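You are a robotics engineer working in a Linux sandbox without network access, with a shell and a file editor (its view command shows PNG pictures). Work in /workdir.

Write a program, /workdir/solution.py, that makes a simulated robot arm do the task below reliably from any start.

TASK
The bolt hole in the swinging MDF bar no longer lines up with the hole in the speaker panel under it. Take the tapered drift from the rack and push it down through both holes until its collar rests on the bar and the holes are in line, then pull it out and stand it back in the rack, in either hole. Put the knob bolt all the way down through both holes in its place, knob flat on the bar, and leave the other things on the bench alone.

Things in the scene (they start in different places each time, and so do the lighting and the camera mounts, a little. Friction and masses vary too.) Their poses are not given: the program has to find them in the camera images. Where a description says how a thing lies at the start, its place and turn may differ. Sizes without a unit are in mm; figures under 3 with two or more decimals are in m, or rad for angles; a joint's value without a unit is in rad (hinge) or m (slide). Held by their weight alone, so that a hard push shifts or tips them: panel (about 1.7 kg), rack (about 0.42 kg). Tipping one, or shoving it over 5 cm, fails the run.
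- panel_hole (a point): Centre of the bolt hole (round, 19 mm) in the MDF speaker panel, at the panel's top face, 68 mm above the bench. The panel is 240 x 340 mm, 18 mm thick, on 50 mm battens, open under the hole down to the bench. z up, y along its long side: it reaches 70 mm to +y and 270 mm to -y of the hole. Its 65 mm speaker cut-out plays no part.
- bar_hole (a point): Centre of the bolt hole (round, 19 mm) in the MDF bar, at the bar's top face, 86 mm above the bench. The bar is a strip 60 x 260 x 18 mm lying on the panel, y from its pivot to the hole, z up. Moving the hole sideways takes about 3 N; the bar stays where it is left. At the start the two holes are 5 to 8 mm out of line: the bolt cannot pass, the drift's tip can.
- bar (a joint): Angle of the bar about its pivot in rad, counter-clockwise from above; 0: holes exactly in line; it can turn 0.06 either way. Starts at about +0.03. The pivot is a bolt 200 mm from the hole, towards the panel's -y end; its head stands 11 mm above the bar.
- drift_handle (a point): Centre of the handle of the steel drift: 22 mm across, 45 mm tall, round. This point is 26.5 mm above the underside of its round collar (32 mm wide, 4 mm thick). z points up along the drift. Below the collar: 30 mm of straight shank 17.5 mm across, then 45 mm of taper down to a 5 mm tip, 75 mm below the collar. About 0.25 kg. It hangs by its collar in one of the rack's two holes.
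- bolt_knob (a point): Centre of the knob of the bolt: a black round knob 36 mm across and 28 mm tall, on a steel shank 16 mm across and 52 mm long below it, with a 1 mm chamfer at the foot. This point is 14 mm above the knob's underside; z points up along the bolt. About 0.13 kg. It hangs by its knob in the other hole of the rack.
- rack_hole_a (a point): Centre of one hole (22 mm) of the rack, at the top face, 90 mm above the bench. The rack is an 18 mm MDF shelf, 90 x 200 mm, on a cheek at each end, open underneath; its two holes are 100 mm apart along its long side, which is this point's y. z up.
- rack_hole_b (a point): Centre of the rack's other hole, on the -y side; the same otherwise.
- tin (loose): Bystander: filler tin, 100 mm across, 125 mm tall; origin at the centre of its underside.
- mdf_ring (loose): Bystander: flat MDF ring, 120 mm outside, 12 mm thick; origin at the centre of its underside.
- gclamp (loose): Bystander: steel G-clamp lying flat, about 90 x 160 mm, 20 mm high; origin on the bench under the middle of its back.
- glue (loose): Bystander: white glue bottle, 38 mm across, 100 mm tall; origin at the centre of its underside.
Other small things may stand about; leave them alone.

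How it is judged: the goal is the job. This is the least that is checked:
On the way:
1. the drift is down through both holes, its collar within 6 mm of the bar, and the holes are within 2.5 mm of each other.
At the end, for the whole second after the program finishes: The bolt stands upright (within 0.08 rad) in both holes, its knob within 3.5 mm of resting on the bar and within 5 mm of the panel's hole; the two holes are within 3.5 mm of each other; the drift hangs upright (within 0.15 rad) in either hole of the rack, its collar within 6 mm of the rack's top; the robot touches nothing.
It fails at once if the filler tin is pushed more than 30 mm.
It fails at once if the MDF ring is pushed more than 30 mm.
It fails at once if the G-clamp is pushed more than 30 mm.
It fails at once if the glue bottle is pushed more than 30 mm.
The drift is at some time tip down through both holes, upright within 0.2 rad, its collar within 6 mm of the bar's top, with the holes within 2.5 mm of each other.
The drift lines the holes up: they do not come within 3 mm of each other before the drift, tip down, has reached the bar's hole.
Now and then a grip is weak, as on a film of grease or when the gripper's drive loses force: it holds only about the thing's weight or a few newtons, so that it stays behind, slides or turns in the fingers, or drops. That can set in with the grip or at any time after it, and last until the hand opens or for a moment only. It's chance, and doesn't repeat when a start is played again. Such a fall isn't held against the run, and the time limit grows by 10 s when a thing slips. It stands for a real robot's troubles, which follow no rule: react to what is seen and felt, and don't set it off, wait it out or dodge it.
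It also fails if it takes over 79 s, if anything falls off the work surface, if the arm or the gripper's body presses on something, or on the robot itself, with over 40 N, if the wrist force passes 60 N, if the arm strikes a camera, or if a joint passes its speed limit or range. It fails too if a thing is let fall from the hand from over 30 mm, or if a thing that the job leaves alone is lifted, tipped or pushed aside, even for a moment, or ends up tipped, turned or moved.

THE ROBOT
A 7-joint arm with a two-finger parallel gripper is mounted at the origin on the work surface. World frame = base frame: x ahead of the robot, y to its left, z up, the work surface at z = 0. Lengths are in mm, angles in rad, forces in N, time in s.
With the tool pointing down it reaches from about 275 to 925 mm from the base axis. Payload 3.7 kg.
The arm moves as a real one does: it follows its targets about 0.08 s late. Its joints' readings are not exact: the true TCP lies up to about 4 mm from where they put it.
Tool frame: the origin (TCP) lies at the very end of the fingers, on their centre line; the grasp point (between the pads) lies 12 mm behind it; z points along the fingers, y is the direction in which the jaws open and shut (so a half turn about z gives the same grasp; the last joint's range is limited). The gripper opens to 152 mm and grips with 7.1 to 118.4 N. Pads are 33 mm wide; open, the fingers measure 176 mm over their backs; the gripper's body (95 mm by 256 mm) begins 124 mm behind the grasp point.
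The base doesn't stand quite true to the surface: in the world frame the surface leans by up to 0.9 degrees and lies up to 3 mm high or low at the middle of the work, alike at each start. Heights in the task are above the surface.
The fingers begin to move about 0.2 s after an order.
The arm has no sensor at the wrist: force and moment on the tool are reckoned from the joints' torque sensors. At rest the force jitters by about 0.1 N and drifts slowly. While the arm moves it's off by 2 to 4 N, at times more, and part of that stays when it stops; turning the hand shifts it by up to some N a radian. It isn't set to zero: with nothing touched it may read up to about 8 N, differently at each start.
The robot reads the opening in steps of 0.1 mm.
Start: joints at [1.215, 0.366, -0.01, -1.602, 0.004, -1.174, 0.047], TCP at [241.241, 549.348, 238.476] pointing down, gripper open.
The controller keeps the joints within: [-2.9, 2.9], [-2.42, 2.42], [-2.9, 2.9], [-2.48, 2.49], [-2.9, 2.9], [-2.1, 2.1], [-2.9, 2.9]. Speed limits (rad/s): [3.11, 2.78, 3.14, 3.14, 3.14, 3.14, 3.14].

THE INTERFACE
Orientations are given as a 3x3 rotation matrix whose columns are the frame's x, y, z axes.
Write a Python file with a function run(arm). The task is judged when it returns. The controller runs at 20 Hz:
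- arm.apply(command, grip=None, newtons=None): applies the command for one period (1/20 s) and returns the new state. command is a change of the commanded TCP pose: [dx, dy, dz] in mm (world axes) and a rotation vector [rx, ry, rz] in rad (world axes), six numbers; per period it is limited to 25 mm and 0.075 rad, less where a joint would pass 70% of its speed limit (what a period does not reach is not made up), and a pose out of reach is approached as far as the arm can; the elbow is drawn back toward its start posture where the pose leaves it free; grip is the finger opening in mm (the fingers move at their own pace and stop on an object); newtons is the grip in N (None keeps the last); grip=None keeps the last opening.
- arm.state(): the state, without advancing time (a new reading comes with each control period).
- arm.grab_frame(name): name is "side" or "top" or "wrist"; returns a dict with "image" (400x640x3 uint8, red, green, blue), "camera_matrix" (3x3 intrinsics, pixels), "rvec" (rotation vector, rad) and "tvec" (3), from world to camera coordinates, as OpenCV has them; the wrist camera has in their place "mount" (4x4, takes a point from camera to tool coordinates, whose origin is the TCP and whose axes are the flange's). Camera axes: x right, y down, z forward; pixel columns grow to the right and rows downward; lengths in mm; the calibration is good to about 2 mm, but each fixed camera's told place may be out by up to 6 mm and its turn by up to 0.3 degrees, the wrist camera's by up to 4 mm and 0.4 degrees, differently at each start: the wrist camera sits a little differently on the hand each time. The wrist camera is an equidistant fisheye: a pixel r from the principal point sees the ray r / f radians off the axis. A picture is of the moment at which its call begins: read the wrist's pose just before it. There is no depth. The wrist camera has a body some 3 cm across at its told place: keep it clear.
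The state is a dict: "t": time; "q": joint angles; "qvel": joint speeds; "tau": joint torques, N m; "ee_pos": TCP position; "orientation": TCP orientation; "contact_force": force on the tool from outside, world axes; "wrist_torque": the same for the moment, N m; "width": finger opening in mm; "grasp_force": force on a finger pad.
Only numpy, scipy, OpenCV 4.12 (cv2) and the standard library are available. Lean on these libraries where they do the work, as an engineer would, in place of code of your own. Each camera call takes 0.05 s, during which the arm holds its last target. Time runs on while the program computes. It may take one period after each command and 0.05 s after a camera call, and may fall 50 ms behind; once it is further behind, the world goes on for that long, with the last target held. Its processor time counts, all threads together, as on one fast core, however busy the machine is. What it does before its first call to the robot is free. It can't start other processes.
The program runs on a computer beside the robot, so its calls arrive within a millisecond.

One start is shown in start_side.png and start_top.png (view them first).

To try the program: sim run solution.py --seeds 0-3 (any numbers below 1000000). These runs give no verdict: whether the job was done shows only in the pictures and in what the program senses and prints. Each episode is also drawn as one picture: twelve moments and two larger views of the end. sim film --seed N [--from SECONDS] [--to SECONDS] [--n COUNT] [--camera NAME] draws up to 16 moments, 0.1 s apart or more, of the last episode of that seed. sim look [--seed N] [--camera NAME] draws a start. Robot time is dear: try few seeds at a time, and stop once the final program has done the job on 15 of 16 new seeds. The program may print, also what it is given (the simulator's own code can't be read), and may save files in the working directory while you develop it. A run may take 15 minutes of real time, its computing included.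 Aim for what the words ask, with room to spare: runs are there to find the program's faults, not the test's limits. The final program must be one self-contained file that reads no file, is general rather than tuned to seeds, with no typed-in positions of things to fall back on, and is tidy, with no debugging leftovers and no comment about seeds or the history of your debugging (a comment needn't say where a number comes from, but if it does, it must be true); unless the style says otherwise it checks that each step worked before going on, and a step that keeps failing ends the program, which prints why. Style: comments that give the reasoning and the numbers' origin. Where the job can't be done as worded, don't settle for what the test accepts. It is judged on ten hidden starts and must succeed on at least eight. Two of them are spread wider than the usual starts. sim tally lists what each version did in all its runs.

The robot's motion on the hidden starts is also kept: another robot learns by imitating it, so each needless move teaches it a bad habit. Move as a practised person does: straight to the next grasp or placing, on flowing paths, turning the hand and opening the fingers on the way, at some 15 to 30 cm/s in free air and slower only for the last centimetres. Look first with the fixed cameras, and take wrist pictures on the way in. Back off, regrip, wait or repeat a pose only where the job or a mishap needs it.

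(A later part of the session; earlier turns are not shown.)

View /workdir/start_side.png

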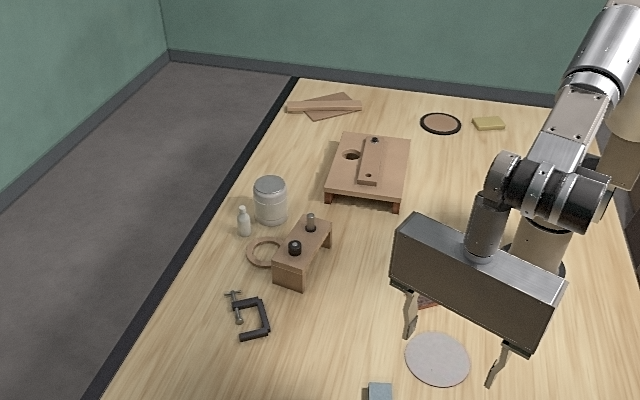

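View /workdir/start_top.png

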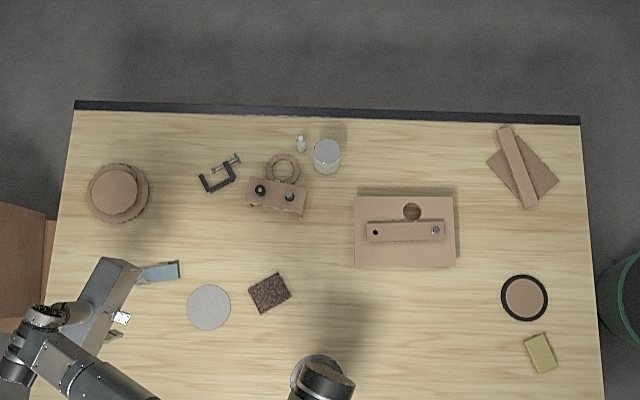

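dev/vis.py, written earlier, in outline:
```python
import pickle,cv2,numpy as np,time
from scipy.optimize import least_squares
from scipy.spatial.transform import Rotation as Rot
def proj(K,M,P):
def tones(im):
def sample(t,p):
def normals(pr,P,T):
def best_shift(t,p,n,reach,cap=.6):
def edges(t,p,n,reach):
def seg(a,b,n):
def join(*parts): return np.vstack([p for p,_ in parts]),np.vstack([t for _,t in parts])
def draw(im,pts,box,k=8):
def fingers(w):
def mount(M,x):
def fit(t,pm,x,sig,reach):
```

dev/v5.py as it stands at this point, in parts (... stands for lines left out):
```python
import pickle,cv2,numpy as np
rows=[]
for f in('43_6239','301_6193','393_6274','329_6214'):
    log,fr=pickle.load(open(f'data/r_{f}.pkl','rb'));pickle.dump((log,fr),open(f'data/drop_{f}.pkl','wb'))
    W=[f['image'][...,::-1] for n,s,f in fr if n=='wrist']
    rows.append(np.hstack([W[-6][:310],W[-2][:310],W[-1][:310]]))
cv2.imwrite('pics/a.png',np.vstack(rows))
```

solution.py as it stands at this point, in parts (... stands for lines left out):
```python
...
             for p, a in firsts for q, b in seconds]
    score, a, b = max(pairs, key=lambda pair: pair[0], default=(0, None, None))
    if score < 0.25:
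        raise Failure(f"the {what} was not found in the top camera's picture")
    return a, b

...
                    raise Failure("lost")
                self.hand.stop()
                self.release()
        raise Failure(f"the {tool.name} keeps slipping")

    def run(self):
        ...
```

```bash
cd /workdir; cp solution.py dev/old1.py; cat > solution.py <<'E'
"""Line up the bar with the drift, rack the drift, and put the knob bolt in its place.

The top camera gives the layout to about 15 mm. The wrist camera, calibrated on the fingertips,
refines each target on the way in by fitting known outlines to image edges. Hole and held tool are
measured by the same camera with the hand turned the same way, so what is left of the camera's and
the arm's errors is common to both and drops out. Every insertion ends on touch, and the height of
that touch tells whether the tool is home. A tool that slips is seated and gripped afresh; one that
falls is looked for, stood in the rack and used from there.

Units are mm, rad, N and s. A tool's "seat" is the centre of the underside of its collar or knob.
"""
from collections import deque
from dataclasses import dataclass

import cv2
import numpy as np
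from scipy.optimize import least_squares
from scipy.spatial.transform import Rotation

cv2.setNumThreads(1)  # processor time is counted over all threads

DT = 0.05
UP = np.array([0.0, 0.0, 1.0])

# From the task's description.
RACK_TOP, BAR_TOP, PANEL_TOP, BOARD = 90.0, 86.0, 68.0, 18.0
HOLE_RADIUS, RACK_PITCH, PIVOT_DISTANCE = 9.5, 100.0, 200.0
START_OFFSET = 6.5  # middle of the 5 to 8 mm by which the holes start out of line
PAD_HALF = 16.5

FAST = 270.0  # mm/s in free air; a period that makes up for a picture still stays under 25 mm
CRUISE_HEIGHT = 140.0  # of a carried tool's tip: clears the tallest bystander, the 125 mm tin
HOVER = 66.0  # of the fingertips above a hole: clears the drift's 49 mm head with a rounded corner
# Ten times the drift's weight, yet light enough for a blocked tool to slide in the pads: the arm
# is stiff (about 20 N/mm) and would otherwise pass the wrist's 60 N before it could stop.
GRIP_FORCE = 25.0
LEAN = np.pi / 4  # a lying tool is turned upright half by the pick's lean and half by the placing's


@dataclass(frozen=True)
class Tool:
    """A round tool. Heights are above its seat.

    A rim is (height, radius, direction from the camera's side, half angle, points). Rim radii are
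    those of the edges that show in wrist pictures, a little under the sizes because of bevels.
    """
    name: str
    width: float  # of the head, where it is gripped
    height: float
    shank: float
    grip_at: float  # height of the fingertips in an upright grip
    entry_speed: float
    centring: tuple  # depths of the tip between which it moves over to the panel hole's axis
    rims: tuple  # as it stands in a hole
    held_rims: tuple  # as it shows between the fingers
    sections: tuple  # (lower height, its radius, upper height, its radius), tip first
    holds: tuple  # (height, width) at which it can be taken when lying
    lying_slope: float  # rise of its axis toward the head when it lies on a flat face


# The drift rests on collar and handle end, (16 - 11) / 45; the bolt on knob and foot, (18 - 8) / 52.
DRIFT = Tool("drift", 22.0, 49.0, 75.0, grip_at=13.0, entry_speed=70.0, centring=(15.0, 45.0),
             rims=((49.0, 9.8, 0.0, np.pi, 20), (2.0, 15.8, 0.0, 1.5, 20)),
             held_rims=((48.6, 10.4, np.pi, 1.0, 12), (49.0, 10.0, 0.0, 0.9, 8), (4.0, 15.8, 0.0, 0.6, 12),
                        (4.0, 10.6, 0.0, 0.8, 8), (-75.0, 2.5, 0.0, 1.2, 3)),
             sections=((-75, 2.5, -30, 8.75), (-30, 8.75, 0, 8.75), (0, 16, 4, 16), (4, 11, 49, 11)),
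             holds=((23.0, 22.0), (-19.0, 17.5), (-36.0, 17.5)), lying_slope=-0.11)
BOLT = Tool("bolt", 36.0, 28.0, 52.0, grip_at=7.0, entry_speed=45.0, centring=(3.0, 15.0),
            rims=((28.0, 7.05, 0.0, np.pi, 20), (27.0, 17.1, np.pi, 1.9, 20)),
            held_rims=((28.0, 7.05, 0.0, np.pi, 16), (27.0, 17.1, np.pi, 0.9, 10), (26.0, 17.5, 0.0, 0.9, 10),
                       (1.0, 17.1, 0.0, 0.9, 10), (-51.0, 7.6, 0.0, 0.7, 4)),
            sections=((-52, 8, 0, 8), (0, 17.7, 28, 17.7)),
            holds=((10.0, 36.0), (-21.0, 16.0), (-38.0, 16.0)), lying_slope=0.19)


class Failure(Exception):
    """The job cannot go on; the message says why."""


class Lost(Exception):
    """The tool is not in the fingers, or not in the hole, where it should be."""


# ---------------------------------------------------------------------------------------- geometry
# An outline is an array of rows [point, unit tangent].

def unit(v):
    return v / np.linalg.norm(v)


def level(angle):
    return np.array([np.cos(angle), np.sin(angle), 0.0])


def bearing(v):
    return np.arctan2(v[1], v[0])


def nearest_turn(angle, to, period=2 * np.pi):
    return angle + period * np.round((to - angle) / period)


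def flat_distance(a, b):
    return np.hypot(a[0] - b[0], a[1] - b[1])


def attitude(yaw, pitch=0.0):
    """The hand pointing down with its camera toward `yaw`, then pitched about its jaw axis."""
    cy, sy, cp, sp = np.cos(yaw), np.sin(yaw), np.cos(pitch), np.sin(pitch)
    return np.array([[cy * cp, sy, -cy * sp], [sy * cp, -cy, -sy * sp], [-sp, 0.0, -cp]])


def turn_between(before, after):
    return Rotation.from_matrix(after @ before.T).as_rotvec()


def make_pose(rotation, origin):
    pose = np.eye(4)
    pose[:3, :3], pose[:3, 3] = rotation, origin
    return pose


def apply_pose(pose, points):
    return points @ pose[:3, :3].T + pose[:3, 3]


def segment(a, b, count):
    a, b = np.array(a, float), np.array(b, float)
    return np.hstack([a + np.linspace(0, 1, count)[:, None] * (b - a), np.tile(unit(b - a), (count, 1))])


def arc(centre, radius, count, middle=0.0, half=np.pi, axes=np.eye(3)[:2]):
    angle = middle + half * (2 * np.arange(count) + 1 - count) / count
    c, s = np.cos(angle), np.sin(angle)
    return np.hstack([centre + radius * np.column_stack([c, s]) @ axes, np.column_stack([-s, c]) @ axes])


def placed(outline, rotation, origin):
    return np.hstack([outline[:, :3] @ rotation.T + origin, outline[:, 3:] @ rotation.T])


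def rim_outline(rims, seat, facing=0.0):
    return np.vstack([arc(seat + height * UP, radius, count, facing + middle, half)
                      for height, radius, middle, half, count in rims])


def standing_outline(tool, seat, picture):
    return rim_outline(tool.rims, seat, bearing(picture.eye - seat))


def lying_axis(lie):
    """A lie is [seat x, y, z, heading, slope]; its axis runs from tip to head."""
    return np.cos(lie[4]) * level(lie[3]) + np.sin(lie[4]) * UP


def lying_outline(tool, lie, picture):
    """The flanks of every section and the outer half of the rims at both ends."""
    seat, axis = lie[:3], lying_axis(lie)
    view = picture.eye - seat
    side = unit(np.cross(axis, view))
    parts = [segment(seat + (low + 1) * axis + sign * r_low * side, seat + (high - 1) * axis + sign * r_high * side,
                     (high - low) // 5 + 1)
             for low, r_low, high, r_high in tool.sections for sign in (-1, 1)]
    away = np.cross(axis, side) * np.sign(axis @ view + 1e-9)
    for (height, radius), sign in ((tool.sections[0][:2], -1), (tool.sections[-1][2:], 1)):
        parts.append(arc(seat + height * axis, radius, int(radius / 2) + 2, 0.0, 0.9, np.array([sign * away, side])))
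    return np.vstack(parts)


# ------------------------------------------------------------------------------------------ vision

class Picture:
    """A camera frame with its pose. `hand` is the tool pose for a wrist (fisheye) frame."""

    # Edges are sought in brightness and in red minus blue, which parts grey steel from brown wood
    # of equal brightness. The square root keeps edges in shadow comparable with lit ones.
    ROOT = np.sqrt(np.arange(256, dtype=np.float32) + 8)
    MIX = np.float32([[1 / 3, 1 / 3, 1 / 3], [1.5, 0, -1.5]])

    def __init__(self, frame, hand=None, mount=None):
        self.image, self.matrix, self.hand = frame["image"], frame["camera_matrix"], hand
        if hand is None:
            self.pose = np.linalg.inv(make_pose(Rotation.from_rotvec(frame["rvec"]).as_matrix(), frame["tvec"]))
        else:
            self.pose = hand @ mount
        self.eye = self.pose[:3, 3]
        self.tones = cv2.GaussianBlur(cv2.transform(cv2.LUT(self.image, self.ROOT), self.MIX), (5, 5), 0.7)

    def project(self, points):
        c = (points - self.eye) @ self.pose[:3, :3]
        if self.hand is None:
            scale = 1 / c[..., 2]
        else:
            r = np.hypot(c[..., 0], c[..., 1]) + 1e-9
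            scale = np.arctan2(r, c[..., 2]) / r
        return self.matrix[:2, 2] + self.matrix[0, 0] * c[..., :2] * scale[..., None]

    def trace(self, outline):
        """Pixels of an outline and its unit normals in the image."""
        pixels = self.project(outline[..., :3])
        along = self.project(outline[..., :3] + 0.1 * outline[..., 3:]) - pixels
        along /= np.linalg.norm(along, axis=-1, keepdims=True)
        return pixels, along[..., ::-1] * [1, -1]

    def sample(self, pixels, plane=None):
        return cv2.remap(self.tones if plane is None else plane, pixels.astype(np.float32), None, cv2.INTER_LINEAR)

    def support(self, outlines):
        """For each of many outlines, the share (0 to 1) that lies on an edge."""
        pixels, normals = self.trace(outlines)
        step = self.sample(pixels + 0.8 * normals) - self.sample(pixels - 0.8 * normals)
        return np.tanh(np.hypot(step[..., 0], step[..., 1]) / 0.8).mean(-1)

    def best_shift(self, pixels, normals, reach):
        """The shift of up to `reach` pixels that lays most of an outline on edges, and that share."""
        low = np.floor(pixels.min(0)).astype(int) - reach - 1
        size = np.ceil(pixels.max(0)).astype(int) + reach + 2 - low
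        crop = cv2.warpAffine(self.tones, np.float32([[1, 0, -low[0]], [0, 1, -low[1]]]), tuple(size),
                              flags=cv2.INTER_NEAREST, borderMode=cv2.BORDER_REPLICATE)
        gx, gy = cv2.Sobel(crop, -1, 1, 0, scale=1 / 8), cv2.Sobel(crop, -1, 0, 1, scale=1 / 8)
        score = 0
        for (u, v), (nx, ny) in zip(np.rint(pixels).astype(int) - low, normals.astype(np.float32)):
            window = np.s_[v - reach:v + reach + 1, u - reach:u + reach + 1]
            g = gx[window] * nx + gy[window] * ny
            score = score + np.tanh(np.hypot(g[..., 0], g[..., 1]) / 0.5)  # no one edge outvotes the rest
        v, u = np.unravel_index(score.argmax(), score.shape)
        return np.array([u - reach, v - reach]), score.max() / len(pixels)

    def edges(self, pixels, normals, reach):
        """The steepest point along each normal, and a weight that is 0 where there is no edge."""
        steps = np.arange(-reach - 0.75, reach + 0.76, 0.25)
        at = (pixels[:, None] + steps[:, None] * normals[:, None]).astype(np.float32)
        profile = cv2.remap(self.tones, at, None, cv2.INTER_CUBIC)
        slope = np.linalg.norm(profile[:, 4:] - profile[:, :-4], axis=2)
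        peak = slope.argmax(1)
        k, rows = peak.clip(1, slope.shape[1] - 2), np.arange(len(pixels))
        a, b, c = slope[rows, k - 1], slope[rows, k], slope[rows, k + 1]
        offset = steps[k + 2] + 0.125 * ((a - c) / np.minimum(a - 2 * b + c, -1e-6)).clip(-1, 1)
        return pixels + offset[:, None] * normals, (peak == k) * np.clip((b - 0.1) / 0.4, 0, 1)

    def greyness(self):
        """1 where a pixel is grey or black, 0 where it is as brown as the wood that fills the view."""
        colour = cv2.GaussianBlur(self.image.astype(np.float32), (3, 3), 0)
        warmth = (colour[..., 0] - colour[..., 2]) / (colour.sum(2) + 30)
        return np.clip((0.75 - warmth / np.percentile(warmth[::8, ::8], 70)) / 0.35, 0, 1).astype(np.float32)


def fit_outline(pictures, model, spread, reach):
    """Fit model(x, picture) to the edges; x starts at 0 and is expected within `spread` of it.

    Returns x and a quality: 1 if all of the outline lies exactly on clear edges, about 0.2 by chance.
    """
    x = np.zeros(len(spread))
    for stage, (window, tolerance) in enumerate(((2.0, 1.5), (1.5, 0.6), (1.25, 0.4))):
        matches = []
        for picture in pictures:
            pixels, normals = picture.trace(model(x, picture))
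            if stage == 0 and reach:
                pixels = pixels + picture.best_shift(pixels, normals, reach)[0]
            found, weight = picture.edges(pixels, normals, window)
            weight = weight / (1 + ((found - pixels) ** 2).sum(1) / tolerance ** 2)
            matches.append((picture, found, normals, weight))

        def misfit(x):  # an edge is good to about a quarter of a pixel
            return np.concatenate([weight * ((picture.project(model(x, picture)[:, :3]) - found) * normals).sum(1) / 0.25
                                   for picture, found, normals, weight in matches] + [x / spread])

        x = least_squares(misfit, x, method="lm", ftol=1e-2, xtol=1e-3).x
    return x, np.mean([weight.mean() for *_, weight in matches])


def locate(picture, outline, reach):
    """The level shift that brings an outline onto its edges, and the fit's quality."""
    shift, quality = fit_outline([picture], lambda x, _: outline + [*x, 0, 0, 0, 0], [30, 30], reach)
    return np.append(shift, 0), quality


def calibrate_mount(frame, width):
    """Correct the wrist camera's told place (out by up to 4 mm) from its view of the open fingers."""
    # Each pad's end and rear edge and the finger's front corner, as measured in wrist pictures.
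    outline = np.vstack([part for side in (-1, 1) for y in [side * width / 2] for part in (
        segment([12, y, 0], [-11, y, 0], 12),
        segment([-15.5, y, -5], [-15.5, y, -36], 12),
        segment([16.2, y + 4 * side, 0], [16.2, y + 8 * side, 0], 4))])
    error = lambda x: (cv2.Rodrigues(x[3] * UP)[0], x[:3])
    x, quality = fit_outline([Picture(frame, np.eye(4), frame["mount"])],
                             lambda x, _: placed(outline, *error(x)), [4, 4, 4, 0.01], 10)
    if quality < 0.3:
        print("The fingertips show too faintly to calibrate on; using the wrist camera's told place.")
        return frame["mount"]
    return np.linalg.inv(make_pose(*error(x))) @ frame["mount"]


def hole_offset(picture, centre, across, expected):
    """How far along `across` the panel's hole lies from the bar's, and the contrast of that sign.

    Seen through the bar's hole, the far wall of the panel's hole is a light band between the
    shaded ledge above it and the dark underneath; its two rims lie one and two boards down.
    """
    shifts = expected + np.arange(-2.2, 2.21, 0.1)
    rim = arc(centre, HOLE_RADIUS, 9, bearing(-across), 0.6)[:, :3] + shifts[:, None, None] * across

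    def brightening(depth):
        inside, outside = (picture.sample(picture.project(rim - depth * UP + side * across)) for side in (0.7, -0.7))
        return (inside - outside)[..., 0].mean(1)

    score = brightening(BOARD) - brightening(2 * BOARD)
    return shifts[score.argmax()], score.max()


# A plan of all the bench that the arm can reach ahead of it, in cells a little finer than the
# top camera's pixels (3.3 mm).
CELL = 2.5
PLAN = np.stack(np.meshgrid(np.arange(200, 950, CELL), np.arange(-650, 650, CELL), indexing="ij"), -1)


def plan_view(picture, plane, height, cells=PLAN):
    """`plane` (an image of this picture's size) as it would lie on a level at `height`."""
    return picture.sample(picture.project(np.dstack([cells, np.full(cells.shape[:2], height)])), plane)


def low_spots(plan, radius, surround):
    """The best (score, place) of round spots that are lower than all of a ring around them."""
    steps = np.rint(arc(np.zeros(3), surround / CELL, 8, np.pi / 8)[:, :2]).astype(int)
    ring = np.zeros((2 * steps.max() + 1,) * 2, np.uint8)
    ring[tuple((steps + steps.max()).T)] = 1
    inner, smooth = cv2.GaussianBlur(plan, (0, 0), radius / 2 / CELL), cv2.GaussianBlur(plan, (0, 0), 1.2)
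    score = (cv2.erode(smooth, ring) - inner) / (np.maximum(cv2.dilate(smooth, ring), 0) + 10)
    peaks = (score == cv2.dilate(score, np.ones((9, 9), np.uint8))) & (score > 0.1)
    return sorted(zip(score[peaks], PLAN[peaks]), key=lambda spot: -spot[0])[:12]


def best_pair(firsts, seconds, distance, what):
    """The two clearest spots that lie `distance` apart. The real pairs score 0.5 to 1."""
    pairs = [(min(p, q) + 0.3 * (p + q) - abs(np.linalg.norm(a - b) - distance) / 40, a, b)
             for p, a in firsts for q, b in seconds]
    score, a, b = max(pairs, key=lambda pair: pair[0], default=(0, None, None))
    if score < 0.25:
        raise Failure(f"the {what} was not found in the top camera's picture")
    return a, b


def survey(top):
    """Rough seats of drift and bolt, the bar's hole, and the direction from its pivot to that hole."""
    colour = top.image.astype(np.float32)
    brightness, warmth = colour.mean(2), colour[..., 0] - colour[..., 2]
    # The bar is a dark hole and a grey pivot head; the rack is two grey heads on wood.
    hole, pivot = best_pair(low_spots(plan_view(top, brightness, BAR_TOP), 8, 18),
                            low_spots(plan_view(top, warmth, BAR_TOP + 11), 10, 24), PIVOT_DISTANCE, "bar")
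    knob_top = RACK_TOP + BOLT.height
    heads = low_spots(plan_view(top, warmth, knob_top), 14, 32)

    def lightness(xy):  # 12 mm out, the knob is black all round and the thinner drift is not
        return np.percentile(plan_view(top, brightness, knob_top, arc(np.append(xy, 0), 12, 16)[None, :, :2]), 80)

    bolt, drift = sorted(best_pair(heads, heads, RACK_PITCH, "rack"), key=lightness)
    # The drift's grey spot is mostly its top, some 12 mm above the plan's level.
    drift = drift + (top.eye[:2] - drift) * 12 / (top.eye[2] - knob_top)
    return np.append(drift, RACK_TOP), np.append(bolt, RACK_TOP), np.append(hole, BAR_TOP), unit(hole - pivot)


def lying_template(tool, heading):
    """Correlation kernel for the plan: mean over the lying tool minus mean over a band around it."""
    half = 38  # cells: the drift's 75 mm shank and the band
    mask = np.zeros((2 * half + 1,) * 2, np.uint8)
    axes = np.array([level(heading), level(heading + np.pi / 2)])[:, 1::-1]
    for low, r_low, high, r_high in tool.sections:
        corners = np.array([[low, r_low], [high, r_high], [high, -r_high], [low, -r_low]]) @ axes
        cv2.fillConvexPoly(mask, np.rint(half + corners / CELL).astype(np.int32), 1)
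    band = cv2.dilate(mask, np.ones((9, 9), np.uint8)) - mask
    return (mask / mask.sum() - band / band.sum()).astype(np.float32)


class Spot:
    """A hole's centre at its top face. `offset` leads from the bar's hole to the panel's."""

    def __init__(self, position, offset=0.0):
        self.position, self.offset = np.array(position, float), offset
        self.height, self.spread = self.position[2], 2.5  # the bench lies up to about 3 mm off
        self.rays, self.seen_from, self.known = [], np.inf, False

    def sighted(self, point, picture, lift=0.0):
        """Take in a sighting of a feature `lift` above the spot.

        All rays together give the height. The place comes from this ray alone: it is the nearest
        so far, and the arm's readings err by about 1% of the way still to go.
        """
        slope = (picture.eye - point)[:2] / (picture.eye[2] - point[2] - lift)
        self.seen_from, self.known = flat_distance(point, picture.hand[:3, 3]), True
        noise = 0.5 + 0.003 * self.seen_from
        self.rays.append(np.column_stack([np.eye(2), -slope, point[:2] - slope * point[2]]) / noise)
        rows = np.vstack([np.array([0, 0, 1, self.height]) / self.spread, *self.rays])
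        z = np.linalg.lstsq(rows[:, :3], rows[:, 3], rcond=None)[0][2]
        self.position = np.append(point[:2] + slope * (z - point[2]), z)

    def touched(self, point):
        """A tool has been seated here, which also brings the bar's hole over the panel's."""
        self.position, self.offset = np.array(point), 0.0
        self.height, self.spread, self.rays = point[2], 1.0, []


class Grip:
    """How a tool sits in the hand: its seat in the tool frame and its tilt about the jaw axis."""

    def __init__(self, tool, seat, yaw, tilt=0.0, width=None):
        self.tool, self.yaw, self.tilt, self.width = tool, yaw, tilt, width or tool.width
        self.seat = seat * [1, 0, 1]  # the jaws centre it
        self.upright = abs(tilt) < 0.5
        self.sound = self.upright  # False once it has slipped, or if it was taken lying
        self.rims = rim_outline(tool.held_rims, np.zeros(3))

    def moved(self, x):
        """Seat and tilt after a shift x[:3] and a turn x[3] about the middle of the pads."""
        pads = np.array([0.0, 0.0, -15.0])
        return pads + cv2.Rodrigues(np.array([0.0, x[3], 0.0]))[0] @ (self.seat - pads) + x[:3], self.tilt + x[3]

    def outline(self, picture, x=np.zeros(4)):
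        seat, tilt = self.moved(x)
        return placed(self.rims, picture.hand[:3, :3] @ attitude(0.0, tilt), apply_pose(picture.hand, seat))

    def hides(self, picture, points):
        """Which of the points lie behind the fingers or the held tool."""
        fingers = np.array([[PAD_HALF, side * (self.width / 2 + y), z] for side in (-1, 1) for y, z in ((12, 0), (25, -50))])
        corners = np.vstack([apply_pose(picture.hand, fingers), self.outline(picture)[:, :3]])
        hull = cv2.convexHull(picture.project(corners).astype(np.float32))
        return np.array([cv2.pointPolygonTest(hull, tuple(p), True) > -1.5 for p in picture.project(points)])

    def centre(self, picture):
        """Blend what the approach predicted with what the closed hand shows; both are good to 0.5 mm."""
        x, quality = fit_outline([picture], lambda x, p: self.outline(p, np.array([*x, 0, 0])), [1, 1], 3)
        if quality > 0.25:
            self.seat[:2] += 0.6 * x

    def watch(self, picture):
        """Follow a slide or a turn in the pads, which neither opening nor grip force would show."""
        if not self.upright:
            return
        slides, turns = np.arange(-12.0, self.tool.height - self.seat[2], 1.5), np.arange(-0.48, 0.5, 0.04)
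        turned = np.array([self.outline(picture, np.array([0, 0, 0, turn])) for turn in turns])
        down = np.outer(slides, np.append(picture.hand[:3, 2], np.zeros(3)))
        score = picture.support((turned[:, None] + down[:, None]).reshape(-1, len(self.rims), 6)).reshape(len(turns), -1)
        score -= 0.08 * np.tanh(np.hypot(turns[:, None] / 0.08, slides / 5))  # in doubt, it has not moved
        i, j = np.unravel_index(score.argmax(), score.shape)
        x = np.array([0, 0, slides[j], turns[i]])
        # With a sound grip, glints on the bevels read as up to 3.7 mm and 0.05 rad.
        if abs(x[2]) > 5.5 or abs(x[3]) > 0.07:
            x = x + fit_outline([picture], lambda dx, p: self.outline(p, x + dx), [0.3, 0.5, 3, 0.05], 0)[0]
            if abs(x[2]) > 5.5 or abs(x[3]) > 0.07:
                print(f"The {self.tool.name} has slid {x[2]:.0f} mm and turned {x[3]:.2f} rad in the fingers.")
                self.seat, self.tilt = self.moved(x * [0, 0, 1, abs(x[3]) > 0.04])
                self.sound = False


# ------------------------------------------------------------------------------------------ motion

class Stiction:
    """Feed-forward against joint friction.

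    A joint that reverses stands still until its target is twice PLAY away; the controller then
    works that error off with a time constant of 0.21 s, but only while all joints turn slower than
    0.3 rad/s. Left alone, this swings the hand 5 mm sideways just as the drift starts out of its
    hole. The numbers here were fitted to logged joint angles and TCP poses of this arm.
    """
    AXES = np.array([[0, 0, 1], [0, 1, 0], [0, 0, 1], [0, -1, 0], [0, 0, 1], [0, -1, 0], [0, 0, 1.0]])
    LINKS = np.array([[0, 90, 303.4], [0, 0, 0], [0, -69.8, 550.6], [0, 0, 0], [0, -50.4, 437.1], [0, 0, 0], [0, 0, 410.2]])
    PLAY = 0.88e-3 * np.array([5.5, 6.7, 3.2, 6.1, 5.2, 5.0, 1.3])  # 88%: too much would make it hunt
    PULL = 0.029 * np.array([0, 1, 1, 1, 1, 1, 0])  # per period, toward the start posture

    def __init__(self, posture):
        self.posture, self.sense, self.push = posture, np.zeros(7), np.zeros(7)

    def jacobian(self, q):
        rotation, point, axes, origins = np.eye(3), np.zeros(3), [], []
        for axis, link, angle in zip(self.AXES, self.LINKS, q):
            axes.append(rotation @ axis)
            origins.append(point)
            rotation = rotation @ cv2.Rodrigues(axis * angle)[0]
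            point = point + rotation @ link
        return np.vstack([np.cross(axes, point - origins).T, np.transpose(axes)])

    def offset(self, q, twist):
        """The pose offset that takes up the play for this period's intended move."""
        jacobian = self.jacobian(q)
        pull = self.PULL * (self.posture - q)
        step = pull + np.linalg.pinv(jacobian) @ (twist - jacobian @ pull)
        if np.abs(step).max() < 0.3 * DT:
            self.push *= np.exp(-DT / 0.21)
        sense = np.clip(self.sense + step / 1e-3, -1, 1)  # a reversal counts in full after 2 mrad
        self.push += self.PLAY * (sense - self.sense)
        self.sense = sense
        return jacobian @ self.push


class Hand:
    """Flowing motion through goals [x, y, z, yaw, pitch] that may shift on the way.

    A lead point runs straight from goal to goal. The arm is sent the lead's weighted mean over the
    last 0.4 s, which rounds the corners and ramps the speeds, so moves follow on without a stop.
    """
    BLEND = np.hanning(10)[1:-1] / np.hanning(10).sum()
    TURN_SPEED = 1.0  # rad/s, for the same reason as FAST: 1.5 periods' worth is the 0.075 rad limit

    def __init__(self, arm):
        self.arm, self.state = arm, arm.state()
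        self.lead = np.array([*self.position, bearing(self.state["orientation"][:, 0]), 0.0])
        self.trail = deque([self.lead] * len(self.BLEND), len(self.BLEND))
        self.sent = deque([self.lead] * 3, 3)
        self.commanded = self.lead[:3], attitude(*self.lead[3:])
        self.stiction, self.trim = Stiction(self.state["q"]), np.zeros(3)
        self.opening, self.looked = None, 0.0
        self.mount = calibrate_mount(arm.grab_frame("wrist"), self.state["width"])

    @property
    def position(self):
        return self.state["ee_pos"]

    @property
    def pose(self):
        return make_pose(self.state["orientation"], self.position)

    @property
    def force(self):
        return self.state["contact_force"]

    def reference(self):
        return self.BLEND @ np.array(self.trail)

    def correction(self):
        """Sideways feedback on a point 30 mm ahead of the fingers, where a shank meets its hole."""
        due = 0.4 * self.sent[-2] + 0.6 * self.sent[-3]  # the arm runs 0.08 s, 1.6 periods, late
        error = due[:3] + 30 * attitude(*due[3:])[:, 2] - apply_pose(self.pose, 30 * UP)
        speed = flat_distance(self.sent[-1], self.sent[-3]) / (2 * DT)
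        error *= np.array([1, 1, 0]) / (1 + (speed / 60) ** 2)  # at speed, an error is mostly timing
        self.trim = np.clip(self.trim + 0.05 * error, -1.5, 1.5)
        return self.trim + 0.6 * error

    def send(self, target):
        rotation = attitude(*target[3:])
        twist = np.concatenate([(target - self.sent[-1])[:3], turn_between(attitude(*self.sent[-1][3:]), rotation)])
        push = self.stiction.offset(self.state["q"], twist)
        step = target[:3] + push[:3] + self.correction() - self.commanded[0]
        turn = turn_between(self.commanded[1], cv2.Rodrigues(push[3:])[0] @ rotation)
        # Stay inside the controller's limits, so that the commanded pose remains known.
        step *= min(1, 24.5 / (np.linalg.norm(step) + 1e-9))
        turn *= min(1, 0.074 / (np.linalg.norm(turn) + 1e-9))
        self.commanded = self.commanded[0] + step, cv2.Rodrigues(turn)[0] @ self.commanded[1]
        self.state = self.arm.apply(np.concatenate([step, turn]), grip=self.opening, newtons=GRIP_FORCE)
        self.sent.append(target)

    def advance(self, goal, speed):
        gap = goal - self.lead
        periods = np.ceil(max(np.linalg.norm(gap[:3]) / speed, np.linalg.norm(gap[3:]) / self.TURN_SPEED) / DT - 0.2)
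        self.lead = goal if periods <= 1 else self.lead + gap / periods
        self.trail.append(self.lead)
        return periods <= 1

    def step(self, goal, speed):
        arrived = self.advance(goal, speed)
        self.send(self.reference())
        return arrived

    def step_and_look(self, goal, speed):
        """The target is held during a picture, so send the mean of two periods' targets first."""
        self.advance(goal, speed)
        first = self.reference()
        arrived = self.advance(goal, speed)
        self.send((first + self.reference()) / 2)
        self.state = self.arm.state()
        pose, frame = self.pose, self.arm.grab_frame("wrist")
        self.sent.append(self.sent[-1])
        self.state = self.arm.state()
        self.looked = self.state["t"]
        return arrived, Picture(frame, pose, self.mount)

    def look(self):
        return self.step_and_look(self.lead, FAST)[1]

    def move(self, goal, speed, until=None, see=None, every=5):
        """Run the lead to `goal` (or goal()), passing `see` a picture `every` so many periods.

        Returns True if until() ended the move early.
        """
        arrived = False
        while not arrived:
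            target = goal() if callable(goal) else goal
            if see and self.state["t"] - self.looked > (every - 0.2) * DT:
                arrived, picture = self.step_and_look(target, speed)
                see(picture)
            else:
                arrived = self.step(target, speed)
            if until and until():
                return True
        return False

    def settle(self, periods=len(BLEND), until=None):
        """Let the arm catch up with the lead. Returns True if until() came first."""
        return any(self.move(self.lead, FAST, until) for _ in range(periods))

    def stop(self):
        """Brake within a few periods, without the usual 0.4 s run-out."""
        self.lead = self.reference() + 1.5 * (self.sent[-1] - self.sent[-2])
        self.trail = deque([(self.lead + self.reference()) / 2] * 4 + [self.lead] * 4, len(self.BLEND))

    def recoil(self):
        """After a touch, drop the part of the target that lies inside the obstacle."""
        self.lead = np.array([*self.sent[-1][:2], self.position[2] + 0.4, *self.sent[-1][3:]])
        self.trail.extend([self.lead] * len(self.BLEND))

    def feeler(self):
        """A test for having met something, from now on.

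        The force reading wanders by some 4 N in motion, so a touch is a quick rise of twice that;
        the two slower limits catch a wedge that builds up.
        """
        rest, recent = self.force, deque([self.force[2]], 8)

        def touched():
            recent.append(self.force[2])
            change = self.force - rest
            return self.force[2] - np.median(recent) > 8 or change[2] > 18 or np.hypot(*change[:2]) > 25
        return touched


# --------------------------------------------------------------------------------------------- job

class Job:
    def __init__(self, arm):
        self.hand = Hand(arm)
        self.top = Picture(arm.grab_frame("top"))
        drift, bolt, hole, along = survey(self.top)
        self.home = {DRIFT: Spot(drift), BOLT: Spot(bolt)}
        self.place = dict(self.home)  # the hole each tool is in, or was last in
        self.bar, self.ledge_seen = Spot(hole, START_OFFSET), False
        # The bar starts turned counter-clockwise, so the panel's hole lies toward `across`. With
        # the camera on that side it looks at the wall of the panel's hole through the bar's.
        self.along, self.across = np.append(along, 0), np.array([along[1], -along[0], 0.0])
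        self.yaw = nearest_turn(bearing(self.across), self.hand.lead[3])
        self.grip, self.identified = None, False

    def above(self, point, height):
        return np.array([*(point + height * UP), self.yaw, 0.0])

    def holding_at(self, point, height):
        """The hand's goal that has the held tool upright, its seat `height` above `point`."""
        grip = self.grip
        return np.array([*(point + height * UP - attitude(grip.yaw, grip.tilt) @ grip.seat), grip.yaw, grip.tilt])

    def seat(self):
        return apply_pose(self.hand.pose, self.grip.seat)

    def check_held(self):
        if self.hand.state["width"] < self.grip.width - 3.5:  # the pads give only 0.5 mm
            raise Lost(f"The {self.grip.tool.name} has left the fingers.")

    # ---- looking

    def identify(self, picture):
        """Check the top camera's telling of drift from bolt, which a glint could fool."""
        spots = list(self.home.values())
        if max(flat_distance(spot.position, picture.hand[:3, 3]) for spot in spots) > 230:
            return

        def match(tools):
            return sum(picture.best_shift(*picture.trace(standing_outline(tool, spot.position, picture)), 18)[1]
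                       for tool, spot in zip(tools, spots))

        if match((BOLT, DRIFT)) > match((DRIFT, BOLT)) + 0.1:
            spots[0].position, spots[1].position = spots[1].position, spots[0].position
        self.identified = True

    def see_tool(self, tool, spot, picture):
        if flat_distance(spot.position, picture.hand[:3, 3]) > 190:
            return
        # A first sighting has to cover the top camera's error; 1 mm is about 1 pixel.
        shift, quality = locate(picture, standing_outline(tool, spot.position, picture), 8 if spot.known else 25)
        if quality > 0.35:
            spot.sighted(spot.position + shift, picture, tool.height / 2)

    def see_bar(self, picture):
        bar = self.bar
        distance = flat_distance(bar.position, picture.hand[:3, 3])
        rim = arc(bar.position, HOLE_RADIUS - 0.1, 32)  # a dark hole looks 0.1 mm smaller
        rim = rim[~self.grip.hides(picture, rim[:, :3])]
        if distance > 200 or len(rim) < 14:
            return
        shift, quality = locate(picture, rim, 11 if bar.known else 22)
        if quality < 0.4:
            return
        before = bar.position
        bar.sighted(bar.position + shift, picture)
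        if self.ledge_seen:  # the bar may have swung; the heavy panel has not
            bar.offset -= (bar.position - before) @ self.across
        far_wall = bar.position + (bar.offset - HOLE_RADIUS) * self.across - BOARD * UP
        if distance < 60 and not self.grip.hides(picture, far_wall[None])[0]:
            offset, contrast = hole_offset(picture, bar.position, self.across, bar.offset)
            if contrast > 0.7:  # the band gives 1.3 or more
                bar.offset, self.ledge_seen = offset, True

    def standing_height(self, tool, spot, picture):
        """How far the tool stands proud of this hole, or None if it is not in it."""
        if flat_distance(spot.position, picture.hand[:3, 3]) > 190:
            return None
        # Only the bar's two holes can catch a tool half way.
        heights = np.arange(0.0, tool.shank - 12 if spot is self.bar else 1, 2)
        scores = [picture.best_shift(*picture.trace(standing_outline(tool, spot.position + h * UP, picture)),
                                     2 if h else 5)[1] - 0.05 * (h > 0) for h in heights]
        seat = spot.position + heights[np.argmax(scores)] * UP
        shift, quality = locate(picture, standing_outline(tool, seat, picture), 5)
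        top = arc(seat + shift + tool.height * UP, tool.width / 3, 12)[None, :, :3]
        if quality > 0.3 and picture.sample(picture.project(top), picture.greyness()).mean() > 0.6:
            return seat[2] - spot.position[2]
        return None

    # ---- the steps of the job

    def close_on(self, width):
        hand = self.hand
        hand.opening = 0.0
        hand.settle(20, until=lambda: hand.state["grasp_force"] > GRIP_FORCE / 2 or hand.state["width"] < width + 0.3)

    def grasp(self, tool, spot):
        """Come in over the standing tool, looking on the way, and close on its head."""
        hand = self.hand
        hand.opening = tool.width + 26
        spot.seen_from = np.inf

        def see(picture):
            if not self.identified:
                self.identify(picture)
            else:
                self.see_tool(tool, spot, picture)

        if flat_distance(hand.lead, spot.position) > 15 or abs(hand.lead[3] - self.yaw) + abs(hand.lead[4]) > 0.6:
            hover = lambda: self.above(spot.position, HOVER)
            hand.move(hover, FAST, until=lambda: flat_distance(hand.lead, spot.position) < 150)
            hand.move(hover, FAST, see=see, every=4)
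            hand.move(lambda: self.above(spot.position, tool.height + 4), 140, see=see, every=3)
        # The fingers go round the head only once they are open and it has been seen from close by.
        for _ in range(12):
            if spot.seen_from < 45 and hand.state["width"] > tool.width + 15:
                break
            see(hand.step_and_look(self.above(spot.position, hand.lead[2] - spot.position[2]), 100)[1])
        else:
            raise Lost(f"The {tool.name} is not to be seen in its hole.")
        touched = hand.feeler()
        if (hand.move(lambda: self.above(spot.position, tool.grip_at + 12), 140, touched, see, 4)
                or hand.move(self.above(spot.position, tool.grip_at), 80, touched) or hand.settle(3, touched)):
            hand.recoil()
        self.close_on(tool.width)
        picture = hand.look()
        self.grip = Grip(tool, apply_pose(np.linalg.inv(picture.hand), spot.position), self.yaw)
        self.check_held()
        if hand.state["width"] > tool.width + 3:
            raise Lost(f"The fingers have not closed on the {tool.name}'s head.")
        self.grip.centre(picture)

    def release(self):
        hand, width = self.hand, self.grip.width
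        hand.opening = width + 26
        hand.settle(20, until=lambda: hand.state["width"] > width + 1)
        self.grip = None

    def draw(self):
        """Lift the tool straight out of its hole. If it slips, seat it, let go and return False."""
        hand, grip = self.hand, self.grip
        spot, start = self.place[grip.tool], hand.lead
        lifted = lambda height: start + [0, 0, height, 0, 0]
        slipping = lambda: self.check_held() or not grip.sound
        # Slower while the straight shank is in the hole; 18 mm over, as the next corner is cut.
        if not (hand.move(lifted(35), 100, slipping, grip.watch, 5)
                or hand.move(lifted(grip.tool.shank + 18), 190, slipping, grip.watch, 6)):
            return True
        hand.stop()
        self.put(spot)
        self.release()
        return False

    def entry(self, spot, rise):
        """The tip `rise` above the hole, aimed at the middle of what is open through both boards."""
        return self.holding_at(spot.position + spot.offset / 2 * self.across, self.grip.tool.shank + rise)

    def carry(self, spot):
        """Arch over to a hole, watching the grip and, at the bar, measuring both holes."""
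        hand, grip = self.hand, self.grip
        start = self.place[grip.tool].position
        heading, length = level(bearing(spot.position - start)), flat_distance(spot.position, start)
        height = max([CRUISE_HEIGHT] + [at.position[2] + other.height + 20 for other, at in self.place.items()
                                        if other is not grip.tool and 0 < (at.position - start) @ heading < length])

        def see(picture):
            grip.watch(picture)
            if spot is self.bar:  # a rack hole is known from the tool that stood in it
                self.see_bar(picture)

        spot.seen_from = np.inf
        # Full height within 45 mm of either hole, as the other tool stands only 100 mm off.
        for point, every in ((start + 45 * heading, 9), (spot.position - 160 * heading, 9), (spot.position - 50 * heading, 4)):
            if (point - hand.lead[:3]) @ heading > 10:
                hand.move(lambda: self.holding_at(point * [1, 1, 0], height + grip.tool.shank),
                          FAST, self.check_held, see, every)
        hand.move(lambda: self.entry(spot, 32), 220, self.check_held, see, 3)
        hand.move(lambda: self.entry(spot, 12), 110, self.check_held, see, 3)
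        for _ in range(6):
            if spot is not self.bar or spot.seen_from < 70:
                return
            see(hand.step_and_look(self.entry(spot, 30), 100)[1])
        raise Failure("the bar's hole is not to be seen from the wrist")

    def insert(self, spot, nudge):
        """Lower the tool until it touches; True if that is with its seat on the board."""
        hand, grip = self.hand, self.grip
        tool = grip.tool
        touched = hand.feeler()
        resisted = lambda: self.check_held() or touched()

        def aim(height):  # the shank takes the bar along to the panel hole's axis
            share = np.interp(tool.shank - height, tool.centring, (0.5, 1.0))
            return self.holding_at(spot.position + nudge + share * spot.offset * self.across, height)

        # Past the two rims that could stop the tip, then briskly, then gently onto the seat. The
        # last goal lies deep enough to push a tool home that slides up in the fingers.
        entry_speed, brisk = (tool.entry_speed, 80) if grip.sound else (30, 45)
        legs = [(tool.shank - tool.centring[0], entry_speed), (tool.shank - BOARD - 5, entry_speed),
                (tool.shank - tool.centring[1], brisk), (8, brisk), (3, 35), (-tool.grip_at - 3, 16)]
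        stopped = any(hand.move(aim(height), speed, resisted) for height, speed in sorted(legs, reverse=True)
                      if aim(height)[2] < hand.lead[2]) or hand.settle(until=resisted)
        seat = self.seat()
        hand.recoil()
        # Measured heights agree within about 3 mm; a tool stopped by a rim stands 34 mm or more high.
        if abs(seat[2] - spot.position[2]) > 4:
            grip.watch(hand.look())
            seat = self.seat()
        if seat[2] - spot.position[2] > (5 if grip.sound else 10):
            return False
        self.place[tool] = spot
        if grip.sound and stopped and abs(seat[2] - spot.position[2]) <= 4:
            spot.touched(seat)
        else:
            spot.touched(spot.position + spot.offset * self.across)
        return True

    def put(self, spot):
        """Seat the held tool in a hole. If a rim stops it, look again, then try a ring of aims."""
        hand, grip = self.hand, self.grip
        # The rings' radii are about the bolt's clearance plus its chamfer in either hole.
        ring = arc(np.zeros(3), 2.2 if spot is self.bar else 4.5, 6)[[0, 3, 1, 4, 2, 5], :3]
        for attempt, nudge in enumerate([np.zeros(3)] * (2 if spot is self.bar else 1) + list(ring)):
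            if attempt:
                print(f"The {grip.tool.name} was stopped {self.seat()[2] - spot.position[2]:.0f} mm short; trying again.")
                rise = 30 if spot is self.bar else 8  # enough to see the bar's hole past the tip
                hand.move(np.array([*hand.lead[:2], self.entry(spot, rise)[2], *hand.lead[3:]]), 100, self.check_held)
                hand.settle(3, self.check_held)
                picture = hand.look()
                grip.watch(picture)
                if spot is self.bar:
                    self.see_bar(picture)
                hand.move(self.entry(spot, 6) + [*nudge, 0, 0], 60, self.check_held)
            if self.insert(spot, nudge):
                return
        raise Failure(f"the {grip.tool.name} does not go down into its hole")

    def leave(self):
        """Let go, rise clear of the head, and see that the tool stays seated."""
        hand, tool = self.hand, self.grip.tool
        spot = self.place[tool]
        self.release()
        hand.move(hand.lead + [0, 0, HOVER - tool.grip_at, 0, 0], 200)
        if self.standing_height(tool, spot, hand.look()) != 0:
            raise Lost(f"The {tool.name} does not look seated.")

    def transfer(self, tool, spot, keep=False):
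        """Get a tool seated in a hole, whatever slips; with `keep` it stays in the hand.

        Returns False if the bolt had to go back to the rack because the holes are out of line.
        """
        lost = False
        for _ in range(7):
            try:
                standing = self.recover(tool) if lost else self.place[tool]
                lost = False
                if self.grip and not self.grip.sound:
                    self.release()  # a weak grip may last until the hand opens
                if not self.grip:
                    self.grasp(tool, standing)
                goal = spot
                if self.place[tool] is not spot:
                    if not self.draw():
                        continue
                    self.carry(spot)
                    # The drift leaves at most 1.5 mm; beyond 3 mm the bolt cannot pass.
                    if tool is BOLT and abs(spot.offset) > 3:
                        print(f"The holes are {spot.offset:.1f} mm out of line again.")
                        self.place[tool], goal = spot, self.home[tool]
                        self.carry(goal)
                self.put(goal)
                if not keep:
                    self.leave()
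                return goal is spot
            except Lost as mishap:
                print(mishap)
                lost = True
        raise Failure(f"the {tool.name} keeps slipping")

    def run(self):
        for _ in range(2):
            self.transfer(DRIFT, self.bar, keep=True)
            self.ledge_seen = True
            self.transfer(DRIFT, self.home[DRIFT])
            if self.transfer(BOLT, self.bar):
                self.hand.settle()
                print("Done: the bolt is seated through both holes and the drift is back in the rack.")
                return
        raise Failure("the bar does not stay in line")

    # ---- a tool that has left the fingers

    def recover(self, tool):
        """Find the tool, stand it in the rack if it lies about, and return where it stands."""
        hand = self.hand
        hand.stop()
        self.grip, hand.opening = None, tool.width + 26
        hand.settle(10)  # the fingers open and the tool comes to rest
        near = hand.position
        for _ in range(4):
            picture = hand.look()
            for spot in (self.home[tool], self.bar):
                proud = self.standing_height(tool, spot, picture)
                if proud is not None:
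                    self.place[tool] = spot
                    return Spot(spot.position + proud * UP) if proud else spot
            lie = self.find_lying(tool, near)
            if self.stand_up(tool, lie):
                return self.home[tool]
            near = self.lay_on_panel(tool, lie)
        raise Failure(f"the fallen {tool.name} does not come to lie where it can be stood up")

    def top_at(self, points, tool=None):
        """Height of panel, bar, rack or the tool other than `tool` under each point; else 0."""
        a, b = (spot.position for spot in self.home.values())
        panel_hole = self.bar.position + self.bar.offset * self.across
        blocks = [(panel_hole - 100 * self.along, self.along, 170, 120, PANEL_TOP),
                  (self.bar.position - 100 * self.along, self.along, 130, 30, BAR_TOP),
                  (panel_hole - PIVOT_DISTANCE * self.along, self.along, 15, 15, BAR_TOP + 11),
                  ((a + b) / 2, level(bearing(a - b)), 100, 45, RACK_TOP)]
        blocks += [(spot.position, self.along, 20, 20, spot.position[2] + other.height)
                   for other, spot in self.place.items() if tool and other is not tool]
        top = np.zeros(points.shape[:-1])
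        for centre, direction, half_length, half_width, height in blocks:
            local = np.abs((points[..., :2] - centre[:2]) @ attitude(bearing(direction))[:2, :2])
            top = np.maximum(top, height * (local <= [half_length + 3, half_width + 3]).all(-1))
        return top

    def search(self, tool, picture, near):
        """The lie that best fits what is grey within 300 mm of `near` and was wood at the start."""
        i, j = np.rint((near[:2] - PLAN[0, 0]) / CELL).astype(int)
        cells = PLAN[max(i - 120, 0):i + 120, max(j - 120, 0):j + 120]
        grey, grey_before = picture.greyness(), cv2.dilate(self.top.greyness(), np.ones((5, 5), np.uint8))
        grey[int(picture.project(apply_pose(picture.hand, np.array([PAD_HALF + 2, 0, 0])))[1]):] = 0  # the hand itself
        raised = (self.top_at(cells) > 0).astype(np.uint8)
        margin = np.ones((25, 25), np.uint8)  # a seat may overhang an edge, or lie under it, by 30 mm
        lies = []
        for height, allowed in ((16.0, 1 - cv2.erode(raised, margin)), (BAR_TOP + 10, cv2.dilate(raised, margin))):
            plan = plan_view(picture, grey, height, cells) * (1 - plan_view(self.top, grey_before, height, cells))
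            for heading in np.arange(36) * np.pi / 18:
                score = cv2.filter2D(plan, -1, lying_template(tool, heading), borderType=cv2.BORDER_CONSTANT) * allowed
                cell = cells.reshape(-1, 2)[score.argmax()]
                lies.append((score.max(), np.array([*cell, height, heading, tool.lying_slope])))
        fits = []
        for score, lie in sorted(lies, key=lambda entry: -entry[0])[:5]:
            change, quality = fit_outline([picture], lambda x, p: lying_outline(tool, lie + x, p), [10, 10, 5, 0.2, 0.1], 6)
            fits.append((score + quality, lie + change))
        score, lie = max(fits, key=lambda entry: entry[0])
        return lie if score > 0.7 else None

    def find_lying(self, tool, near):
        """Look down on where the tool fell, then from straight above it, and fit both views."""
        hand = self.hand
        yaw, height = hand.lead[3], 250.0
        hand.move(np.array([*hand.lead[:2], max(hand.lead[2], RACK_TOP + HOVER + 15), *hand.lead[3:]]), 200)
        for back in (70, 200, -80):  # the camera sees ahead of the hand; its body hides what is behind
            point = near - back * level(yaw)
            point = point * max(1, 330 / np.hypot(*point[:2]))  # the arm reaches in to 275 mm
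            hand.move(np.array([*point[:2], height, yaw, 0.0]), FAST)
            hand.settle(6)
            first = hand.look()
            lie = self.search(tool, first, near)
            if lie is None:
                continue
            # A base of 80 mm between the two views gives the height.
            aside = 40 * level(yaw + np.pi / 2) * np.sign((lie[:3] - point) @ level(yaw + np.pi / 2) + 1e-9)
            point = lie[:3] - 30 * level(yaw) + aside * (2 if flat_distance(lie, point) < 90 else 0)
            hand.move(np.array([*point[:2], max(lie[2] + 130, 190), yaw, 0.0]), FAST)
            hand.settle(5)
            change, quality = fit_outline([first, hand.look()], lambda x, p: lying_outline(tool, lie + x, p),
                                          [10, 10, 15, 0.1, 0.15], 10)
            if quality > 0.25:
                return lie + change
        raise Failure(f"the fallen {tool.name} is not to be found")

    def lying_grasp(self, tool, lie, hold, yaw, pitch):
        """The hand's goal for closing on a lying tool at `hold`, or None if something is in the way."""
        height, width = hold
        side = width / 2 + 9
        # Fingertips, finger roots, their carriages and the gripper's body, in the tool frame.
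        parts = [(PAD_HALF, (side, side + 12), 0), (22, (side, side + 22), -55),
                 (25, (0, side + 30, side + 60), -118), (48, (0, 32, 64, 96, 128), -136)]
        shape = np.array([[x, sign * y, z] for half, ys, z in parts for x in (-half, 0, half) for y in ys for sign in (-1, 1)])
        centre = lie[:3] + height * lying_axis(lie)
        points = shape @ attitude(yaw, pitch).T + centre
        rise = max(-7.0, (self.top_at(points, tool) + 3 - points[:, 2]).max())
        # Upright fingers must reach below the axis; leaning ones have a corner that does.
        if rise > (4 if pitch else -2):
            return None
        return np.array([*(centre + rise * UP), yaw, pitch])

    def take_lying(self, tool, lie, goal, width):
        """Close on the lying tool, with a last correction from the camera on the way in."""
        hand = self.hand
        hand.opening = width + 18
        hand.move(goal + [0, 0, max(45, RACK_TOP + HOVER - goal[2]), 0, 0], FAST)
        hand.move(goal + [0, 0, 35, 0, 0], 150)
        hand.settle(5)
        change, quality = fit_outline([hand.look()], lambda x, p: lying_outline(tool, lie + x, p), [4, 4, 1.5, 0.05, 0.03], 6)
        if quality > 0.2:
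            lie, goal = lie + change, goal + [*change[:2], 0, 0, 0]
        touched = hand.feeler()
        if hand.move(goal + [0, 0, 10, 0, 0], 70, touched) or hand.move(goal, 25, touched) or hand.settle(4, touched):
            hand.recoil()
        self.close_on(width)
        hand.settle(2)
        axis = hand.pose[:3, :3].T @ lying_axis(lie)
        self.grip = Grip(tool, apply_pose(np.linalg.inv(hand.pose), lie[:3]), goal[3], np.arctan2(-axis[0], -axis[2]), width)
        self.check_held()

    def stand_up(self, tool, lie):
        """Take the head with the hand leaning over it, and stand the tool in its rack hole.

        Returns False, having done nothing, unless the tool lies on top of the panel or the rack,
        where the leaning gripper clears the bystanders, and roughly across the line from the base:
        leaning along that line takes the wrist out of its range.
        """
        hand, spot = self.hand, self.home[tool]
        yaw = nearest_turn(lie[3] + np.pi, bearing(lie))
        # The pads' corners, 12 mm from the TCP along the axis, have to clear the rack's top.
        goal = self.lying_grasp(tool, lie, (tool.grip_at + 9, tool.width), yaw, -LEAN)
        if goal is None or lie[2] < PANEL_TOP or abs(np.cos(lie[3] - bearing(lie))) > 0.65:
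            return False
        self.take_lying(tool, lie, goal, tool.width)
        self.grip.yaw = nearest_turn(bearing(spot.position) + np.pi / 2, yaw, np.pi)
        hand.move(hand.lead + [0, 0, 20, 0, 0], 80, self.check_held)
        hand.move(np.array([*hand.lead[:2], self.entry(spot, 70)[2], *hand.lead[3:]]), 200, self.check_held)
        hand.move(self.entry(spot, 70), FAST, self.check_held)
        hand.move(self.entry(spot, 10), 130, self.check_held)
        self.put(spot)
        self.release()
        hand.move(hand.lead + [0, 0, HOVER, 0, 0], 200)
        hand.move(self.above(spot.position, HOVER + 20), FAST)
        return True

    def lay_on_panel(self, tool, lie):
        """Move the tool, taken from above, to the panel's free strip and lay it along the bar."""
        hand = self.hand
        yaw = nearest_turn(lie[3], bearing(lie), np.pi)
        options = [(self.lying_grasp(tool, lie, hold, yaw, 0.0), hold[1]) for hold in tool.holds]
        goal, width = next((option for option in options if option[0] is not None), (None, 0))
        if goal is None:
            raise Failure(f"the {tool.name} has fallen where the fingers cannot get at it")
        self.take_lying(tool, lie, goal, width)
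        hand.move(hand.lead + [0, 0, 8, 0, 0], 60, self.check_held)
        ends = lie[:3] + np.outer([-tool.shank - 8, tool.height + 8], lying_axis(lie))
        for end in ends[self.top_at(ends) > lie[2] + 20]:  # an end under an edge is drawn out first
            hand.move(hand.lead + [*(50 * level(bearing(goal[:3] - end))), 0, 0], 80, self.check_held)
        height = RACK_TOP + HOVER + 35
        hand.move(np.array([*hand.lead[:2], height, yaw, 0.0]), 180, self.check_held)
        # 80 mm from the hole's line leaves room for the fingers beside the bar, 40 mm from the edge.
        strip = self.bar.position + (self.bar.offset - 80) * self.across - 90 * self.along
        yaw = nearest_turn(bearing(self.along), yaw, np.pi)
        over = lambda z: np.array([*strip[:2], z, yaw, 0.0])
        hand.move(over(height), FAST, self.check_held)
        hand.move(over(PANEL_TOP + 45), 160, self.check_held)
        touched = hand.feeler()
        if (hand.move(over(PANEL_TOP + 24), 60, touched) or hand.move(over(PANEL_TOP - 2), 20, touched)
                or hand.settle(until=touched)):
            hand.recoil()
        self.release()
        return strip


def run(arm):
    try:
        Job(arm).run()
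    except Failure as failure:
        print(f"Stopped: {failure}.")
E
cat > dev/t_off.py <<'E'
import sys,pickle,time,glob;sys.path.insert(0,'/workdir')
import solution as S
from solution import *
from vis import draw
class Replay:
    def __init__(s,fr):s.fr=fr
    def state(s):return s.fr[0][1]
    def grab_frame(s,n):return [f for m,_,f in s.fr if m==n][0]
def load(f):
    log,fr=pickle.load(open(f,'rb'));j=Job(Replay(fr))
    return j,[(s,Picture(f,make_pose(s['orientation'],s['ee_pos']),j.hand.mount)) for n,s,f in fr if n=='wrist']
if __name__=='__main__':
  ims=[]
  for f,tool in(('43_6239',DRIFT),('301_6193',DRIFT),('393_6274',BOLT),('329_6214',BOLT)):
    j,W=load(f'data/drop_{f}.pkl');p,q=W[-2][1],W[-1][1];t=time.process_time()
    lie=j.search(tool,p,p.hand[:3,3]+[40,0,0]);print(lie,time.process_time()-t,'other',j.search(BOLT if tool is DRIFT else DRIFT,W[3][1],p.hand[:3,3]),j.search(tool,W[3][1],p.hand[:3,3]))
    c,ql=fit_outline([p,q],lambda x,p:lying_outline(tool,lie+x,p),[10,10,15,.1,.15],10);lie=lie+c;print(' ',lie,ql)
    print('  ',[j.lying_grasp(tool,lie,h,lie[3],0.) for h in tool.holds],j.lying_grasp(tool,lie,(tool.grip_at+9,tool.width),lie[3]+np.pi,-LEAN))
    for x in(p,q):
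        px=x.project(lying_outline(tool,lie,x)[:,:3]);cx,cy=px.mean(0).astype(int);ims.append(draw(x.image,[((0,255,0),px)],(cx-75,cy-35,cx+75,cy+35),6))
  cv2.imwrite('pics/a.png',np.vstack([np.hstack(ims[i:i+2]) for i in range(0,8,2)]))
  for f in sorted(glob.glob('data/r_*')):
    t=time.process_time();j,W=load(f);out=[]
    for s,p in W[1:5]:
        sp=list(j.home.values());d=max(flat_distance(x.position,p.hand[:3,3]) for x in sp)
        m=lambda tools:sum(p.best_shift(*p.trace(standing_outline(t,x.position,p)),18)[1] for t,x in zip(tools,sp))
        out.append('%.0f:%.2f'%(d,m((DRIFT,BOLT))-m((BOLT,DRIFT))))
    print(f,out)
E
python3 dev/t_off.py
```

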